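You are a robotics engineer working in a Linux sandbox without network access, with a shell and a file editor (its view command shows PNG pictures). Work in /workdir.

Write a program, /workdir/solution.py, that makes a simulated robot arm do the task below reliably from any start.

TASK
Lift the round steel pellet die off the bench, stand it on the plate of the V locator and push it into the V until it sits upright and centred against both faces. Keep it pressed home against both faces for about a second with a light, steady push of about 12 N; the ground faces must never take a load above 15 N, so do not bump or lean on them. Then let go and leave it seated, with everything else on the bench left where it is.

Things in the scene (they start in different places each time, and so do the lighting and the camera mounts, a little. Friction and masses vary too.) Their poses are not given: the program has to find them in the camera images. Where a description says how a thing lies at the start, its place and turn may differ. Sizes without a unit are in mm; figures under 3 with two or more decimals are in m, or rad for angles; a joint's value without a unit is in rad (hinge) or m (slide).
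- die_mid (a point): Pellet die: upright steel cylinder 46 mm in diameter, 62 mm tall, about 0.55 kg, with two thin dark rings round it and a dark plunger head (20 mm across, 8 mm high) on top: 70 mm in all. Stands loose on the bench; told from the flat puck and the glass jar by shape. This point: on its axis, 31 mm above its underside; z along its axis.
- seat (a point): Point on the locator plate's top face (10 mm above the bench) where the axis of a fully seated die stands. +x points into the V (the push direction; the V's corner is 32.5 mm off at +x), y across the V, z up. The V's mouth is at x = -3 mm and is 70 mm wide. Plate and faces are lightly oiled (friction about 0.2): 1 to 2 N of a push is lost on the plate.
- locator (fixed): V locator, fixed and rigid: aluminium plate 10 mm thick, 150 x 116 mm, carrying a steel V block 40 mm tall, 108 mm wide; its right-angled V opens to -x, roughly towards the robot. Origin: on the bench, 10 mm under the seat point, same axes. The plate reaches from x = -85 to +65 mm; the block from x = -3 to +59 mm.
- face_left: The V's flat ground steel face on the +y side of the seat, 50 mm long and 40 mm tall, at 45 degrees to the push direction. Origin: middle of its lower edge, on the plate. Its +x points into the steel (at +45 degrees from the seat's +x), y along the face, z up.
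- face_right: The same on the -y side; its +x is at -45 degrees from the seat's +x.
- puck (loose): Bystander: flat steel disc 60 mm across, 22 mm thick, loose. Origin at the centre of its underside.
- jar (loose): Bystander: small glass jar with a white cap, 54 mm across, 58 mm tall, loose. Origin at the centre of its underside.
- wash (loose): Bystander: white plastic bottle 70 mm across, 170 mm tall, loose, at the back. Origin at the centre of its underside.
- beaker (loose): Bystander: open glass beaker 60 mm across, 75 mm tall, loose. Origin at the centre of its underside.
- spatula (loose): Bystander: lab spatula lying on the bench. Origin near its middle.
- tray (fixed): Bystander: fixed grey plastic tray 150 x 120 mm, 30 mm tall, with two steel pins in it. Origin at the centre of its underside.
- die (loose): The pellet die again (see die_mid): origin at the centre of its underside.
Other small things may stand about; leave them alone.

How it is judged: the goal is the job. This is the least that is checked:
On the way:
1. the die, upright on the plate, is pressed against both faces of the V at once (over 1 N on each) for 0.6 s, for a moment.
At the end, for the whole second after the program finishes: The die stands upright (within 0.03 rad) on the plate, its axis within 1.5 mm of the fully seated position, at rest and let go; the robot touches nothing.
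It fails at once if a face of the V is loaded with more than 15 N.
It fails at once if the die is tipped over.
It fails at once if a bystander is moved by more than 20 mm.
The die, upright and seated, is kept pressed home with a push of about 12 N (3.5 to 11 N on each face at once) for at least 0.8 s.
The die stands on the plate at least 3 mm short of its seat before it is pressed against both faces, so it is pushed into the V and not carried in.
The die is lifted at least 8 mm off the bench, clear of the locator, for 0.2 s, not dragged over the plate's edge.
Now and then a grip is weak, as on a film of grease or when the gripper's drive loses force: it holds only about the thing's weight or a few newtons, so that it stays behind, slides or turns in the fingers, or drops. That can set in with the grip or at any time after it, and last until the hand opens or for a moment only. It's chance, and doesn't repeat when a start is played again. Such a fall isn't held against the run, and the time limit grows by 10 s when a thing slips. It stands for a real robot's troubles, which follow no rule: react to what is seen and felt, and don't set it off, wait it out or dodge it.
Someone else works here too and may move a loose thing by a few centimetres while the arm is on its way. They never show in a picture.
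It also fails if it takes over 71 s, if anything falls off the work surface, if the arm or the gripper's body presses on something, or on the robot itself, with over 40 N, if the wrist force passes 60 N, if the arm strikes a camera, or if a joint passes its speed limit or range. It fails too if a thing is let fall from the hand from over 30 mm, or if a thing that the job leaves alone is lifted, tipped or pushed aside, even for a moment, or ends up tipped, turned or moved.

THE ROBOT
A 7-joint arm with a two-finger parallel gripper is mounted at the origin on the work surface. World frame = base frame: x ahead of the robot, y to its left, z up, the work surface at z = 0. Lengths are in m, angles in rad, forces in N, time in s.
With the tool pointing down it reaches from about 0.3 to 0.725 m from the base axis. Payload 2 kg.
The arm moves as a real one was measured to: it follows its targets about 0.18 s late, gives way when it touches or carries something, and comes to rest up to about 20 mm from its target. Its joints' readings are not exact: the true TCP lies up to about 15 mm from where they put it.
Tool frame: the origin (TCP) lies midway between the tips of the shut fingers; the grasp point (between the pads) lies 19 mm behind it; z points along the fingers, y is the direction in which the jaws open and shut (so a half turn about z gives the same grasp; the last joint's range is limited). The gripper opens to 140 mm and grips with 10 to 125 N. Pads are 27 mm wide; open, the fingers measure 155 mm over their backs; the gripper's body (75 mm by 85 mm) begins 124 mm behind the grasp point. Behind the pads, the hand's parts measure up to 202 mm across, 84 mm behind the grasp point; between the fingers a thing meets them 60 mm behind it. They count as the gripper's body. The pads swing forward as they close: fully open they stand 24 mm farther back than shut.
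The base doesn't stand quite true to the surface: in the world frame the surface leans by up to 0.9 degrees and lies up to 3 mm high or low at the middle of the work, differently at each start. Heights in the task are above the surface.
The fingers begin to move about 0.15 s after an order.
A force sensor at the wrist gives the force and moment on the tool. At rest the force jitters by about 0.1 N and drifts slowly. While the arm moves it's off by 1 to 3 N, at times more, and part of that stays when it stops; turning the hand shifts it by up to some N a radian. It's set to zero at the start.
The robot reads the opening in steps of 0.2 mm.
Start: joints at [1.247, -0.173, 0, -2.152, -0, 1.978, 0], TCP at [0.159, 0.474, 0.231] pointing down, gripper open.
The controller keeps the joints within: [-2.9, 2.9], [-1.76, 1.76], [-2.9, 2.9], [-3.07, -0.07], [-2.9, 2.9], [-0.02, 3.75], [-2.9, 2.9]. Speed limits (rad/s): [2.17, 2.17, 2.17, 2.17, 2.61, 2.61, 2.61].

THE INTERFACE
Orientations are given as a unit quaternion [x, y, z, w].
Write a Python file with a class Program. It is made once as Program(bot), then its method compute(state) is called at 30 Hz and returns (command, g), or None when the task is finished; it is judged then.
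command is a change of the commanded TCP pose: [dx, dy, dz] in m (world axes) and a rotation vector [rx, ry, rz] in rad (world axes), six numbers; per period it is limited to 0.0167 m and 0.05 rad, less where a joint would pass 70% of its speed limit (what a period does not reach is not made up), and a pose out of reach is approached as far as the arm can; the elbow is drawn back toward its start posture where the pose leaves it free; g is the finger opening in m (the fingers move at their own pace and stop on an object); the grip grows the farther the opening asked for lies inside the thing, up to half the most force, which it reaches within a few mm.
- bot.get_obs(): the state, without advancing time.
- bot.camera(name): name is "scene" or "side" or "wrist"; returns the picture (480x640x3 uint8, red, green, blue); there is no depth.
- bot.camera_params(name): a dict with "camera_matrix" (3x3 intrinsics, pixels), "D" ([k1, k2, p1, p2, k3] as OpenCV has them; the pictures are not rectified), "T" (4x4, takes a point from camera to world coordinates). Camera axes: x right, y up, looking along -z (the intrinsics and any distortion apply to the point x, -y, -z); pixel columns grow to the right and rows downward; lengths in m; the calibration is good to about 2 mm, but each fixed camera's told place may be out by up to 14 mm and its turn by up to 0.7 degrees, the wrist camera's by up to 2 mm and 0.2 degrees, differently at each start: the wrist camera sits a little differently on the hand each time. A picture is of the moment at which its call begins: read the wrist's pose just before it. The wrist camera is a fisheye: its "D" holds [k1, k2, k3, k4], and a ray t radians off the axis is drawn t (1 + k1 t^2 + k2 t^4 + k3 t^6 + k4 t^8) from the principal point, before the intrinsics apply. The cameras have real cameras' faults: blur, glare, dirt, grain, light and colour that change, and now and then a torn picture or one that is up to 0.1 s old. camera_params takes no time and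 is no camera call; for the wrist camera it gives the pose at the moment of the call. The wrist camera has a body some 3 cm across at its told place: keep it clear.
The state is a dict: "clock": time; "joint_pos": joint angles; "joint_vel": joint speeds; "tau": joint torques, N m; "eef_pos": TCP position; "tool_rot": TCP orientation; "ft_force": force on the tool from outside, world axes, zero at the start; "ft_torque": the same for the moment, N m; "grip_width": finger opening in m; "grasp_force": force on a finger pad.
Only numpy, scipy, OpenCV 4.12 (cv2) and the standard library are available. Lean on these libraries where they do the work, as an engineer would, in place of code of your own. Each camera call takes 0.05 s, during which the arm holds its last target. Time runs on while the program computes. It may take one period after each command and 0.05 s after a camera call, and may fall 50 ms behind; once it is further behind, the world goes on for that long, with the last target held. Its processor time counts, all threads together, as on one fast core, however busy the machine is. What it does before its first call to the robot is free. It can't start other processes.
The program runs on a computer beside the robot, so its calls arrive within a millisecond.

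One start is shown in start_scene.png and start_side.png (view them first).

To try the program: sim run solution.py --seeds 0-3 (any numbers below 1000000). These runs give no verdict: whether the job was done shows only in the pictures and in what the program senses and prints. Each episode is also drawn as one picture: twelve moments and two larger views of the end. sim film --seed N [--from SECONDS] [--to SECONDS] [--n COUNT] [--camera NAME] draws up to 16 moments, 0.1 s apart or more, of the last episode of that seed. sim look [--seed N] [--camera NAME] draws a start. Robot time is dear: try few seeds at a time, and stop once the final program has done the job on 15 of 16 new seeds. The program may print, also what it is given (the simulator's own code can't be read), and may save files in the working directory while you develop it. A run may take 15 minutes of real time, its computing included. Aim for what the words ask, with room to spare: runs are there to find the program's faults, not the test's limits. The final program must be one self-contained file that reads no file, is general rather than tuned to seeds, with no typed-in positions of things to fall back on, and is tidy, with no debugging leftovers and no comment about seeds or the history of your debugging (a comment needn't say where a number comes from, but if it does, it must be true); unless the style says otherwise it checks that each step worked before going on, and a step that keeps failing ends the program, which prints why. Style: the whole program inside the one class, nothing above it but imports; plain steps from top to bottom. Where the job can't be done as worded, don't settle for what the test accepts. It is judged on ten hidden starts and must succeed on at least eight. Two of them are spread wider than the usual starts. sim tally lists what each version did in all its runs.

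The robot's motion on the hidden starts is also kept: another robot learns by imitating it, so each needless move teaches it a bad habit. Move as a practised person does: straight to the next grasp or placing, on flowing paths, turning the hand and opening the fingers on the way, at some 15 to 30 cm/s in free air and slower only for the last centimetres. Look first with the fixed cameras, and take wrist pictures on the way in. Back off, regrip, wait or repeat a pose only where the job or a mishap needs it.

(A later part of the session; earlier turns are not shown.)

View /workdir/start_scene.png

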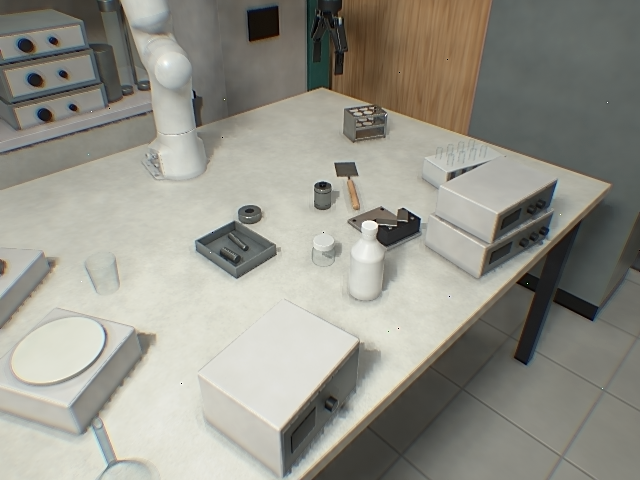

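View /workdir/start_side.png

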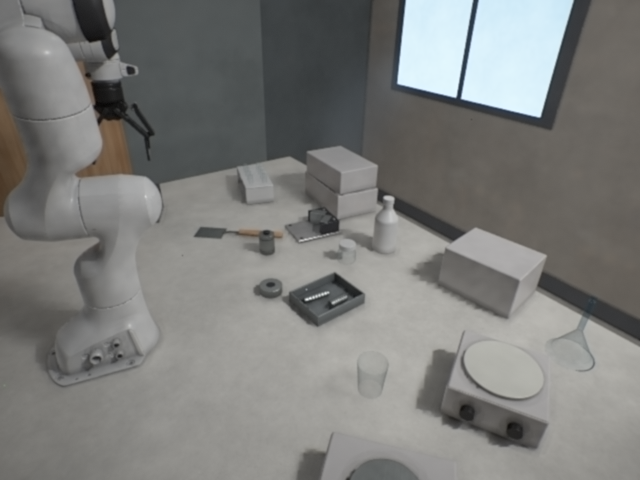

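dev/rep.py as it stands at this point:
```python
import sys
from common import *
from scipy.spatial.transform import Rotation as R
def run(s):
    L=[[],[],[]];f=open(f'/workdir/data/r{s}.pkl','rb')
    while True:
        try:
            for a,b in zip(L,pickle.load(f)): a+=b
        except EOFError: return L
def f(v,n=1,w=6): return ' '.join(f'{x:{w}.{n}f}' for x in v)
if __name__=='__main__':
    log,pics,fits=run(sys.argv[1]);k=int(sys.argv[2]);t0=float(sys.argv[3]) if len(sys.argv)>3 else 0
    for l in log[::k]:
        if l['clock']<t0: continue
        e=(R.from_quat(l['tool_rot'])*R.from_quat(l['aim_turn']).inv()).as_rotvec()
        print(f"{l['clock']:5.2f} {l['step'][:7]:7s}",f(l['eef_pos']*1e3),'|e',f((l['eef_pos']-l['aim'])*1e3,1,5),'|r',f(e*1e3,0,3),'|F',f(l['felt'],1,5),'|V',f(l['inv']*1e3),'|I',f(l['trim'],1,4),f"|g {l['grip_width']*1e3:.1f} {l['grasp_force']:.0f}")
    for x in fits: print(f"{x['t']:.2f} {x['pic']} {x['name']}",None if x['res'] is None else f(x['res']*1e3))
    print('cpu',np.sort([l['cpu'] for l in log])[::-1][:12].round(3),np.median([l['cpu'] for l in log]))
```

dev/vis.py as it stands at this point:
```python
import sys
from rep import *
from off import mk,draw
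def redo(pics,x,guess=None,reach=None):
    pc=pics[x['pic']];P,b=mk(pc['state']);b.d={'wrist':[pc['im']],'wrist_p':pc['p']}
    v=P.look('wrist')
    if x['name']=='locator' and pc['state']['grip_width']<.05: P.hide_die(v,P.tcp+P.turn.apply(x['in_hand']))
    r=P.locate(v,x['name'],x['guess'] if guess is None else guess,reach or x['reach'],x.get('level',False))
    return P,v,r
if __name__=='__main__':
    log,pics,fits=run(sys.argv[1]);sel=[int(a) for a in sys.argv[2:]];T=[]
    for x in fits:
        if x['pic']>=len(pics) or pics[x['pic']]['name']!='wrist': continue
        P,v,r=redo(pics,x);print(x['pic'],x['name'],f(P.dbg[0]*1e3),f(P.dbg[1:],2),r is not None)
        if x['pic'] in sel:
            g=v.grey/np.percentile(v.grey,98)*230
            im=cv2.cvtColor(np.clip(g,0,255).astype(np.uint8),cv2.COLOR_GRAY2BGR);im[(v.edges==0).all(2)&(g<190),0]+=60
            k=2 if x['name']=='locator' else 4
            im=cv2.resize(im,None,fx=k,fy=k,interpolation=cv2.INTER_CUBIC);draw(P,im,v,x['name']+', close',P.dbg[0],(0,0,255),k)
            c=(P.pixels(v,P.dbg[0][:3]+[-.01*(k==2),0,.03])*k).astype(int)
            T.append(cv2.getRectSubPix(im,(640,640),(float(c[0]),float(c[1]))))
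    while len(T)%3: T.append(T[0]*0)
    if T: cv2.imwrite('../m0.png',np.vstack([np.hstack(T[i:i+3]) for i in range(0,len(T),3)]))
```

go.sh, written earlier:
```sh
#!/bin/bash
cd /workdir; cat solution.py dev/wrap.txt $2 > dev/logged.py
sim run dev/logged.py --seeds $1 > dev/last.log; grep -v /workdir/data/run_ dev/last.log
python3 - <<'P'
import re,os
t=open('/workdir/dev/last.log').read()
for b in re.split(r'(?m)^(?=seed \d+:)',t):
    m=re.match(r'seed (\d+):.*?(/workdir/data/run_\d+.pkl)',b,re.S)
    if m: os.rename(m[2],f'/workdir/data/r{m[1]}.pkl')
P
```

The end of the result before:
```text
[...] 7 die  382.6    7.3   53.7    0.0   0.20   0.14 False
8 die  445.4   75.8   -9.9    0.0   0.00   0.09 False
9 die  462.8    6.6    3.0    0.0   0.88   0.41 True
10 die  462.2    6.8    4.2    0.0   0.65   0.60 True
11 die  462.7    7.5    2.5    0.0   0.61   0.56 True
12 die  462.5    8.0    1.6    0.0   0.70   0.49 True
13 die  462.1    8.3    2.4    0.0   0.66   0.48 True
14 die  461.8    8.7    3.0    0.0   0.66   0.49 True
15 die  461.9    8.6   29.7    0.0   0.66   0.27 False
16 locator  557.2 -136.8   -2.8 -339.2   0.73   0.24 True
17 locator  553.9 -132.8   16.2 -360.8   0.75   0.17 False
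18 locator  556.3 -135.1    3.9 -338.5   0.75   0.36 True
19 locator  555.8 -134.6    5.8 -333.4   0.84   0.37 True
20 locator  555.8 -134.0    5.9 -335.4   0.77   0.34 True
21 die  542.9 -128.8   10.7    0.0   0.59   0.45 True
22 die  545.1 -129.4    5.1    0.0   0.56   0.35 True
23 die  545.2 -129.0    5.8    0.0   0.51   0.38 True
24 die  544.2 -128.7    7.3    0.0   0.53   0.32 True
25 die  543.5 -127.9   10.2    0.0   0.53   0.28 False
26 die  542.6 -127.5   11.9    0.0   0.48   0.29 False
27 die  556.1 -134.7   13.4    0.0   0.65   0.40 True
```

```bash
cd /workdir/dev; cat > nudge.txt <<'E'

Base2 = Program
class Program(Base2):
    def job(self):
        yield from Base2.job(self)
        yield from self.nudge()
    def let_go(self):
        self.look('wrist')
        yield from Base2.let_go(self)
    def go(self,p,T,v=.1):
        t=self.now
        while self.now<t+T:
            self.steer(p,v); yield
    def nudge(self):
        home=self.aim.copy();H=self.heading(self.locator[3]);at=lambda x,z:self.locator[:3]+H@[x,0,z]
        yield from self.go(home,.4)
        for _ in range(2): yield from self.check_seated(); yield
        self.opening=0.0
        yield from self.go(at(-.052,.1),.7)
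        yield from self.go(at(-.052,.03),1.2)
        f0=self.earlier_force();t=self.now
        while ((self.forces[-1]-f0)@H)[0]>-7 and self.now<t+3:
            self.steer(at(0,.03),.015); yield
        print('nudge',(self.forces[-1]-f0)@H)
        yield from self.go(at(-.055,.03),.7)
        yield from self.go(at(-.055,.11),.9)
        self.opening=self.OPEN
        yield from self.go(home,1.2)
        for _ in range(2): yield from self.check_seated(); yield
E
cat > sum.py <<'E'
import sys
from rep import *
for s in sys.argv[1:]:
    log,pics,fits=run(s);T={}
    for a,b in zip(log,log[1:]): T[a['step']]=T.get(a['step'],0)+b['clock']-a['clock']
    pr=[l for l in log if .04<l['grip_width']<.045 and l['felt'][0]<-10.5 and abs(l['inv'][0])<.012 and l['felt'][2]>3]
    txt=f'{s:>4} T{log[-1]["clock"]:5.1f} '+' '.join(f'{k[:5]} {v:.1f}' for k,v in T.items() if k not in('?','survey'))
    if pr:
        F=np.array([l['felt'] for l in pr]);l=pr[len(pr)//2]
        e=(R.from_quat(l['tool_rot'])*R.from_quat(l['aim_turn']).inv()).as_rotvec()@R.from_euler('z',l['loc'][3]).as_matrix()
        txt+=f" |hold {len(pr)/30:.1f} Fmax {-F[:,0].min():.1f} Fy {np.abs(F[:,1]).max():.1f} N {F[:,2].min():.1f}-{F[:,2].max():.1f} |V {f(l['inv']*1e3,1,4)} gh {(l['eef_pos'][2]-l['loc'][2]-.01)*1e3:.1f} tilt {f(e[:2]*1e3,0,3)}"
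    txt+=' | '+''.join((x['name'][0].upper() if x['res'] is not None else x['name'][0]) for x in fits)
    print(txt)
E
./go.sh 2-4 dev/nudge.txt; python3 sum.py 2 3 4
```

```text
seed 2: ran (22.04 s, 0.24 s of it while the program computed)
  peaks (forces smoothed over 0.04 s; joint_speed as a share of its limit): {'wrist_N': 13.42, 'joint_speed': 0.29}; upsets: ['die was moved 19 mm at 2.6 s']
  printed:
    seat [-0.63341158  0.55361656 10.        ]
    Done: the die is seated.
    seat [-0.68427219  0.49631093 10.        ]
    seat [-0.78721366  0.43954254 10.        ]
    nudge [-7.22580008 -1.36045802  3.2177484 ]
    seat [-0.29074433  0.1555471  10.        ]
    seat [-0.36418977  0.13895304 10.        ]
seed 3: ran (24.47 s, 0.28 s of it while the program computed)
  peaks (forces smoothed over 0.04 s; joint_speed as a share of its limit): {'wrist_N': 12.61, 'joint_speed': 0.23}; upsets: ['die was moved 25 mm at 2.4 s']
  printed:
    Try 1: the fingers are too high or too low on the die
    seat [-1.5003039   1.09004566 10.        ]
    Done: the die is seated.
    seat [-1.41047026  1.02697169 10.        ]
    seat [-1.49698186  0.89401933 10.        ]
    nudge [-7.32677814 -1.36063444  3.5131136 ]
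    seat [-1.08487078  0.52293005 10.        ]
    seat [-0.97207241  0.48457757 10.        ]
seed 4: ran (22.11 s, 0.11 s of it while the program computed)
  peaks (forces smoothed over 0.04 s; joint_speed as a share of its limit): {'wrist_N': 13.52, 'joint_speed': 0.31}
  printed:
    seat [ 0.35389277  1.23629367 10.        ]
    Done: the die is seated.
    seat [ 0.28795984  1.17625056 10.        ]
    seat [ 0.34275578  1.2467023  10.        ]
    nudge [-7.26498693 -0.94782189  3.29836027]
    seat [ 0.63785154  0.92078248 10.        ]
    seat [ 0.65673611  0.7274254  10.        ]
seed 2 drawn, picture: /workdir/pics/film_32_2.png
seed 3 drawn, picture: /workdir/pics/film_32_3.png
seed 4 drawn, picture: /workdir/pics/film_32_4.png
3 run
   2 T 20.7 job 13.4 nudge 7.3 |hold 1.5 Fmax 13.1 Fy 0.6 N 6.3-9.4 |V  2.1  0.2  8.1 gh 46.2 tilt   1  11 | DDDDddDDDDDDlLlLLLLDLDLDLDLD
   3 T 23.2 job 15.8 nudge 7.4 |hold 1.5 Fmax 12.4 Fy 0.8 N 6.7-7.8 |V  2.8  1.4 11.8 gh 52.0 tilt  10  10 | DDddDDDDDDDDLLLLLLLLDLDLDLDLDLD
   4 T 20.8 job 13.4 nudge 7.4 |hold 1.4 Fmax 13.0 Fy 0.7 N 7.7-9.5 |V -0.4  1.4 14.5 gh 52.8 tilt   5   9 | dDdddDDDDDDDLLLLLLLLLDLDLDLDLD
```

```bash
cd /workdir/dev; python3 rep.py 3 4 1.5 | awk '$1<11.5' | cut -c1-170; python3 rep.py 4 1000 | head -26;  python3 vis.py 3 17 19 21 23 24 25 >/dev/null
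```

View /workdir/m0.png

```text
 1.51 job      270.4  353.8  223.1 |e -31.1  40.4   2.6 |r   1   6 221 |F   0.0   0.0   0.0 |V    0.0    0.0    0.0 |I -0.0 -5.1  0.5  1.5 -0.2 -0.0 |g 68.0 0
 1.64 job      294.5  324.3  221.2 |e -31.8  38.7   3.3 |r   4   5 240 |F   0.0   0.0   0.0 |V    0.0    0.0    0.0 |I -0.3 -5.2  0.4  1.5 -0.4 -0.1 |g 68.0 0
 1.77 job      317.9  295.7  218.5 |e -33.2  37.9   3.8 |r   6   3 249 |F   0.0   0.0   0.0 |V    0.0    0.0    0.0 |I -0.5 -5.1  0.5  1.5 -0.4 -0.2 |g 68.0 0
 1.96 job      349.7  257.4  214.6 |e -37.4  35.1   3.0 |r   9  -1 251 |F   0.0   0.0   0.0 |V    0.0    0.0    0.0 |I -0.4 -4.9  0.6  1.3 -0.4 -0.3 |g 68.0 0
 2.09 job      368.5  234.9  213.3 |e -44.6  38.6   4.8 |r  14  -5 270 |F   0.0   0.0   0.0 |V    0.0    0.0    0.0 |I -0.0 -4.7  0.6  1.2 -0.3 -0.5 |g 68.0 0
 2.27 job      403.3  199.3  210.1 |e -44.3  39.0   7.3 |r  15  -9 246 |F   0.0   0.0   0.0 |V    0.0    0.0    0.0 |I  1.1 -4.2  0.7  0.9  0.0 -0.7 |g 68.0 0
 2.46 job      441.2  160.6  204.6 |e -37.9  33.7   9.5 |r   9 -13 159 |F   0.0   0.0   0.0 |V    0.0    0.0    0.0 |I  2.5 -3.8  0.8  0.7  0.5 -0.9 |g 68.0 0
 2.59 job      464.8  133.9  199.2 |e -34.6  28.9  10.6 |r  -0 -13  97 |F   0.0   0.0   0.0 |V    0.0    0.0    0.0 |I  3.6 -3.5  0.9  0.6  0.9 -0.9 |g 68.0 0
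 2.77 job      494.5  101.3  190.2 |e -29.7  23.0  12.0 |r  -0  -9  26 |F   0.0   0.0   0.0 |V    0.0    0.0    0.0 |I  5.0 -3.1  0.9  0.6  1.5 -0.9 |g 68.0 0
 2.96 job      521.5   74.3  180.1 |e -23.0  18.2  13.4 |r  -1  -9 -34 |F   0.0   0.0   0.0 |V    0.0    0.0    0.0 |I  6.6 -2.7  0.8  0.6  2.1 -0.8 |g 68.0 0
 3.09 job      537.2   58.5  171.7 |e -19.3  15.4  14.7 |r  -3  -7 -43 |F   0.0   0.0   0.0 |V    0.0    0.0    0.0 |I  7.6 -2.6  0.7  0.7  2.5 -0.6 |g 68.0 0
 3.27 job      556.2   39.0  158.4 |e  -5.6  -3.0  17.3 |r  -5  -5 -40 |F   0.0   0.0   0.0 |V    0.0    0.0    0.0 |I  8.7 -2.5  0.5  0.9  2.9 -0.3 |g 68.0 0
 3.46 job      563.8   32.5  139.5 |e  -1.2  -7.9  19.2 |r  -6  -4 -29 |F   0.0   0.0   0.0 |V    0.0    0.0    0.0 |I  8.9 -1.6  0.6  0.8  3.1 -0.1 |g 68.0 0
 3.59 job      567.1   33.6  127.5 |e   1.9  -7.2  19.1 |r  -7  -3 -20 |F   0.0   0.0   0.0 |V    0.0    0.0    0.0 |I  8.7 -1.0  0.6  0.8  3.0  0.0 |g 68.0 0
 3.77 job      570.9   37.5  109.7 |e   6.1  -4.1   9.5 |r  -8  -1 -10 |F   0.0   0.0   0.0 |V    0.0    0.0    0.0 |I  7.4 -0.8  0.1  0.9  2.6  0.1 |g 68.0 0
 3.96 job      570.8   41.6   97.6 |e   6.1  -0.5  10.2 |r  -6   1  -2 |F   0.0   0.0   0.0 |V    0.0    0.0    0.0 |I  5.2 -1.0  0.5  1.0  1.9  0.2 |g 68.0 0
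 4.09 job      569.7   42.6   90.9 |e   5.1   0.3  12.9 |r  -4   0   1 |F   0.0   0.0   0.0 |V    0.0    0.0    0.0 |I  3.8 -1.2  0.5  1.1  1.4  0.2 |g 68.0 0
 4.28 job      567.3   42.3   79.7 |e   2.4  -0.5  14.5 |r  -1  -0   1 |F   0.0   0.0   0.0 |V    0.0    0.0    0.0 |I  2.6 -1.4  0.3  1.2  1.0  0.2 |g 68.0 0
 4.46 job      566.0   42.6   66.6 |e   0.8  -0.5  11.6 |r   0  -1   1 |F   0.0   0.0   0.0 |V    0.0    0.0    0.0 |I  2.2 -1.3 -0.1  1.2  0.8  0.2 |g 68.0 0
 4.59 job      565.3   42.8   57.6 |e   0.1  -0.4   6.1 |r  -0  -0   1 |F   0.0   0.0   0.0 |V    0.0    0.0    0.0 |I  2.1 -1.3 -0.3  1.2  0.8  0.2 |g 68.0 0
 4.78 job      564.9   43.0   48.6 |e  -0.4  -0.6  -0.8 |r  -1   1   2 |F  -0.2   0.1   4.6 |V    0.0    0.0    0.0 |I  2.1 -1.3  0.1  1.2  0.8  0.1 |g 68.0 0
 4.91 job      565.1   43.5   46.3 |e  -0.2  -0.2  -2.3 |r  -0   2   2 |F  -0.2   0.5   4.8 |V    0.0    0.0    0.0 |I  2.0 -1.3  0.7  1.1  0.8  0.1 |g 68.0 0
 5.04 job      565.6   44.1   46.5 |e   0.3   0.4  -2.4 |r   2   0   2 |F  -2.0  -1.5   8.6 |V  -95.1  238.8   -1.3 |I  1.8 -1.3  1.2  1.1  0.8  0.1 |g 42.7 54
 5.17 job      566.3   44.1   46.8 |e   1.0   0.5  -9.9 |r   4  -1   1 |F   0.0  -0.5   5.6 |V  -94.5  239.1   -0.9 |I  1.6 -1.2  1.5  0.9  0.8  0.1 |g 42.2 66
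 5.31 job      565.9   44.1   47.3 |e   0.6   1.8 -25.9 |r   4  -0   1 |F   0.4   0.1  -1.9 |V  -94.8  239.0   -0.4 |I  1.5 -1.1  2.1  0.7  0.8  0.1 |g 42.2 65
 5.44 job      565.8   44.3   54.9 |e   0.5   8.1 -43.2 |r   1   4   3 |F   0.1   0.1  -2.3 |V  -95.2  239.0    7.2 |I  1.2 -1.1  3.1  0.6  0.8  0.1 |g 42.2 65
 5.58 job      567.0   43.1   74.9 |e   1.8  24.4 -46.0 |r   2   5   4 |F   0.5   1.3  -3.0 |V  -93.7  238.2   27.2 |I  0.8 -1.2  4.1  0.6  0.8  0.0 |g 42.2 65
 5.71 job      568.7   33.3  103.9 |e   3.7  42.7 -23.8 |r   5   3  -2 |F  -0.7   2.2   0.4 |V  -95.0  223.1   49.9 |I  0.2 -1.5  5.1  0.6  0.7  0.0 |g 42.2 65
 5.89 job      568.6    4.1  134.2 |e   3.6  50.4   2.3 |r  13  -9  -8 |F  -0.7   1.3   1.0 |V  -85.3  195.9   80.2 |I -0.2 -2.3  5.1  0.7  0.6  0.1 |g 42.2 65
 6.08 job      565.5  -38.9  140.3 |e   0.6  46.5   6.4 |r  13 -11  -9 |F   0.4  -1.6  -0.3 |V  -74.1  154.8   85.2 |I  0.1 -3.0  4.4  0.8  0.6  0.1 |g 42.2 65
 6.21 job      562.9  -67.7  139.7 |e  -1.9  45.0   5.2 |r  10  -9  -9 |F  -0.7  -0.3  -0.4 |V  -67.3  127.0   84.0 |I  0.6 -3.3  4.0  0.8  0.8  0.2 |g 42.2 65
 6.39 job      562.2 -108.8  136.9 |e  -2.5  37.7   1.6 |r   3  -6  -8 |F   0.1   0.5  -1.8 |V  -54.7   87.5   81.1 |I  1.5 -3.8  3.7  0.9  1.1  0.2 |g 42.2 65
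 6.58 job      562.2 -146.9  135.7 |e  -2.8  28.6   3.5 |r  -4  -3  -4 |F   0.2  -0.8  -1.1 |V  -42.9   52.6   80.0 |I  2.5 -4.2  3.7  1.1  1.5  0.2 |g 42.2 65
 6.71 job      562.7 -170.0  135.2 |e  -3.0  20.8  11.8 |r  -9  -4  -1 |F  -0.2   1.0  -0.9 |V  -35.3   31.6   79.8 |I  3.2 -4.5  3.7  1.3  1.7  0.3 |g 42.2 65
 6.89 job      562.2 -195.7  129.3 |e  -5.1   6.3  22.7 |r -10   0  -0 |F   0.3  -0.5  -1.2 |V  -27.8    7.0   73.9 |I  4.2 -4.6  3.1  1.6  2.0  0.3 |g 42.2 65
 7.08 job      562.7 -209.4  112.3 |e  -5.9  -3.3  20.8 |r  -9   2   1 |F   0.8  -1.3  -1.0 |V  -23.5   -4.3   58.5 |I  5.2 -4.3  1.9  1.7  2.1  0.3 |g 42.2 65
 7.21 job      563.8 -212.6   97.9 |e  -5.4  -5.6  13.7 |r  -9   6   1 |F  -0.0  -0.5  -1.2 |V  -21.5   -7.0   44.1 |I  5.8 -3.7  1.3  1.7  2.2  0.3 |g 42.2 65
 7.39 job      567.2 -210.8   81.0 |e  -1.9  -3.5   4.2 |r  -6   7   4 |F  -0.5   0.1  -1.0 |V  -18.9   -4.1   27.2 |I  5.9 -3.2  1.4  1.7  2.1  0.2 |g 42.2 65
 7.58 job      570.3 -207.0   72.7 |e   1.3   0.3   1.1 |r  -1   5   6 |F   0.0   0.9  -0.2 |V  -17.1    0.6   18.9 |I  5.2 -3.0  2.2  1.7  1.8  0.2 |g 42.2 65
 7.71 job      571.5 -206.2   70.6 |e   2.5   1.1   1.5 |r   1   3   7 |F   0.0   0.4   0.8 |V  -16.1    1.9   16.8 |I  4.4 -2.9  2.5  1.6  1.5  0.2 |g 42.2 65
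 7.84 job      572.2 -206.7   69.6 |e   3.2   0.7   2.8 |r   2   0   5 |F   0.0  -0.4   0.6 |V  -15.2    1.7   15.8 |I  3.5 -2.7  2.6  1.5  1.3  0.1 |g 42.2 65
 7.97 job      572.0 -207.2   68.3 |e   3.0   0.2   4.0 |r   4  -2   4 |F  -0.1  -0.1   0.4 |V  -15.2    1.3   14.5 |I  2.7 -2.4  2.6  1.3  1.0  0.1 |g 42.2 65
 8.11 job      571.4 -207.0   66.3 |e   2.4   0.3   4.4 |r   6  -3   2 |F   0.1  -0.0   0.3 |V  -15.8    1.4   12.5 |I  2.1 -2.1  2.5  1.1  0.9  0.1 |g 42.2 65
 8.24 job      570.8 -206.4   63.7 |e   1.8   1.0   4.1 |r   8  -4   2 |F  -0.2  -0.2  -0.4 |V  -16.6    1.9    9.9 |I  1.8 -1.8  2.4  0.8  0.8  0.0 |g 42.2 65
 8.38 job      570.4 -205.5   60.8 |e   1.4   1.8   3.7 |r   9  -4   2 |F   0.0  -0.1  -0.0 |V  -17.2    2.7    7.0 |I  1.6 -1.6  2.4  0.6  0.8 -0.0 |g 42.2 65
 8.51 job      570.3 -204.9   58.1 |e   1.2   2.5   3.4 |r  11  -5   3 |F   0.1   0.2  -0.2 |V  -17.6    3.3    4.3 |I  1.5 -1.5  2.4  0.3  0.9 -0.1 |g 42.2 65
 8.64 job      570.9 -204.7   56.8 |e   1.9   2.7   4.4 |r  11  -7   3 |F  -0.8   0.3   2.7 |V  -16.9    3.7    3.0 |I  1.5 -1.3  2.4  0.0  1.0 -0.1 |g 42.2 66
 8.78 job      571.1 -204.8   56.7 |e   0.6   3.1   2.3 |r  13  -8   2 |F  -1.1   0.4   4.9 |V  -16.7    3.8    2.9 |I  1.5 -1.1  1.8 -0.3  1.2 -0.2 |g 42.2 66
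 8.96 job      571.2 -204.8   56.5 |e   0.1   0.0  -0.0 |r  11  -7   6 |F  -1.7   0.6   9.5 |V  -16.6    3.8    2.8 |I  1.9 -0.7  2.5 -0.5  1.4 -0.2 |g 42.2 66
 9.09 job      571.0 -204.0   56.0 |e  -0.1   0.8  -0.6 |r  11  -5  10 |F  -0.3   0.2   3.8 |V  -17.1    4.4    2.2 |I  2.2 -0.3  2.7 -0.9  1.6 -0.3 |g 52.1 0
 9.28 job      572.2 -201.5   55.8 |e   1.5   2.3  -4.4 |r  10  -5  17 |F  -0.4  -0.1   6.0 |V  -16.8    7.1    2.0 |I  2.4 -0.1  3.0 -1.3  1.8 -0.5 |g 68.0 0
 9.41 job      571.7 -203.1   56.6 |e   1.3   0.0  -5.7 |r   1  -1   6 |F  -0.4  -0.2   5.8 |V  -16.8    4.9    2.8 |I  2.4 -0.1  3.2 -1.5  1.9 -0.6 |g 68.0 0
 9.54 job      570.4 -204.8   59.4 |e   0.1  -2.0  -4.1 |r -12   4  -6 |F   0.3   0.0   6.2 |V  -17.5    2.2    5.6 |I  2.2 -0.3  3.6 -1.2  1.9 -0.5 |g 68.0 0
 9.68 job      570.2 -204.2   62.8 |e   0.0  -1.6  -1.3 |r -15   5  -9 |F   0.1   0.2   5.6 |V  -17.9    2.7    9.1 |I  2.1 -0.8  3.7 -0.8  1.7 -0.4 |g 68.0 0
 9.81 job      570.3 -203.5   65.3 |e   0.1  -1.0   0.7 |r -14   4  -8 |F   0.2   0.2   5.6 |V  -18.0    3.4   11.5 |I  2.0 -1.3  3.6 -0.3  1.6 -0.3 |g 58.1 0
 9.94 job      569.6 -203.2   66.7 |e  -1.6   1.3   1.0 |r -13   4  -8 |F   1.1   0.2   1.4 |V  -19.2    3.4   10.5 |I  2.0 -1.8  3.1  0.2  1.5 -0.2 |g 41.2 65
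10.07 job      569.8 -203.8   66.6 |e  -3.0   2.8   0.3 |r -11   3 -10 |F  -0.9   1.7   6.9 |V  -18.9    3.1   10.4 |I  2.1 -2.3  2.9  0.6  1.4 -0.1 |g 41.2 65
10.21 job      570.8 -206.4   66.6 |e  -3.6   1.7   0.2 |r  -8   1 -12 |F  -0.8   1.1   6.8 |V  -17.0    1.1   10.4 |I  2.4 -2.8  2.9  1.0  1.5 -0.0 |g 41.2 65
10.34 job      572.2 -209.5   66.7 |e  -4.1  -0.3   0.1 |r  -7   1 -12 |F  -1.0   0.5   6.7 |V  -14.7   -1.3   10.5 |I  2.8 -3.1  2.9  1.2  1.6  0.1 |g 41.2 65
10.47 job      573.7 -211.5   66.8 |e  -4.6  -1.4   0.1 |r  -5   1 -10 |F  -1.6   0.4   6.6 |V  -12.7   -2.7   10.6 |I  3.2 -3.2  2.9  1.4  1.7  0.1 |g 41.2 65
10.61 job      575.3 -212.5   66.8 |e  -5.0  -1.6   0.1 |r  -4   3  -7 |F  -1.3   0.3   6.8 |V  -11.0   -3.1   10.6 |I  3.5 -3.1  2.9  1.5  1.7  0.2 |g 41.2 65
10.74 job      577.3 -213.2   66.9 |e  -5.0  -1.5   0.1 |r  -3   3  -5 |F  -1.0   0.2   6.7 |V   -8.8   -3.1   10.7 |I  3.8 -2.9  2.9  1.5  1.8  0.2 |g 41.2 65
10.88 job      579.8 -213.7   67.0 |e  -4.5  -1.3   0.1 |r  -2   2  -3 |F  -1.2  -0.1   6.9 |V   -6.3   -2.7   10.8 |I  4.1 -2.8  2.9  1.6  1.8  0.3 |g 41.2 65
11.01 job      582.4 -213.9   67.1 |e  -3.8  -0.8   0.1 |r  -2   1  -2 |F  -0.9  -0.1   6.9 |V   -3.7   -2.0   10.8 |I  4.2 -2.6  2.9  1.6  1.9  0.3 |g 41.2 65
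11.14 job      585.0 -214.0   67.1 |e  -3.3  -0.2   0.1 |r  -1   0  -1 |F  -1.0  -0.3   6.7 |V   -1.2   -1.3   10.9 |I  4.3 -2.5  2.9  1.5  1.9  0.3 |g 41.2 65
11.28 job      586.7 -213.7   67.2 |e  -3.7   0.8   0.1 |r   1   2   0 |F  -1.9  -0.2   7.0 |V    0.2   -0.4   11.0 |I  4.4 -2.4  2.9  1.5  1.9  0.3 |g 41.2 65
11.41 job      587.8 -213.2   67.3 |e  -4.5   2.0   0.1 |r   3   4   1 |F  -2.2   0.2   7.3 |V    1.0    0.5   11.1 |I  4.5 -2.4  2.9  1.5  1.9  0.3 |g 41.2 65
1.84 6 die  577.9   20.8    7.0    0.0
2.09 7 die  576.0   22.0    9.5    0.0
2.34 8 die None
2.59 9 die None
2.84 10 die  552.8   44.0   28.1    0.0
3.09 11 die  564.8   41.2    0.9    0.0
3.34 12 die  564.5   42.0    0.5    0.0
3.59 13 die  563.9   42.7    1.7    0.0
3.84 14 die  565.3   43.2   -1.9    0.0
4.09 15 die  565.6   43.3   -2.7    0.0
4.34 16 die  565.3   43.8   -1.3    0.0
4.59 17 die  563.8   44.3    2.0    0.0
5.71 18 locator  586.1 -208.3    6.3 -329.9
5.96 19 locator  586.1 -209.0    8.4 -326.3
6.21 20 locator  586.3 -210.6    8.0 -322.5
6.46 21 locator  586.2 -211.5    7.7 -318.6
6.71 22 locator  586.1 -213.2    6.0 -326.7
6.96 23 locator  585.9 -213.5    6.0 -324.4
7.21 24 locator  585.9 -213.0    6.5 -324.3
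7.46 25 locator  585.8 -212.5    6.1 -324.6
9.16 27 die  570.1 -202.4   11.6    0.0
 0.00 job      158.8  473.2  229.6 |e   0.0   0.0   0.0 |r   0   0   0 |F   0.0   0.0   0.0 |V    0.0    0.0    0.0 |I  0.0  0.0  0.0  0.0  0.0  0.0 |g 140.0 0
1.77 6 die None
2.02 7 die  694.6   96.0   23.7    0.0
2.27 8 die None
2.52 9 die None
2.77 10 die None
3.02 11 die  702.0   88.5   13.7    0.0
3.27 12 die  702.5   88.4   13.1    0.0
3.52 13 die  702.5   88.5   12.6    0.0
3.77 14 die  701.5   88.9   14.1    0.0
4.03 15 die  701.8   89.1   12.6    0.0
4.28 16 die  701.6   89.4   12.6    0.0
4.53 17 die  701.4   89.7   12.5    0.0
5.64 18 locator  630.5 -154.9   10.1 -340.4
5.89 19 locator  631.2 -156.1   11.4 -342.0
6.14 20 locator  631.5 -157.6   10.8 -341.1
6.39 21 locator  632.0 -157.9    9.7 -333.1
6.64 22 locator  631.8 -158.8    8.1 -336.2
6.89 23 locator  631.5 -158.5    9.7 -331.1
7.14 24 locator  631.3 -158.5   10.0 -338.0
7.39 25 locator  631.3 -157.7    9.7 -336.4
13.36 27 locator  631.4 -159.5    9.2 -343.2
13.36 27 die  632.1 -158.4   19.2    0.0
13.78 28 locator  631.6 -159.6    9.1 -341.6
13.78 28 die  632.2 -158.5   19.1    0.0
13.86 29 locator  631.5 -159.6    9.1 -342.4
```

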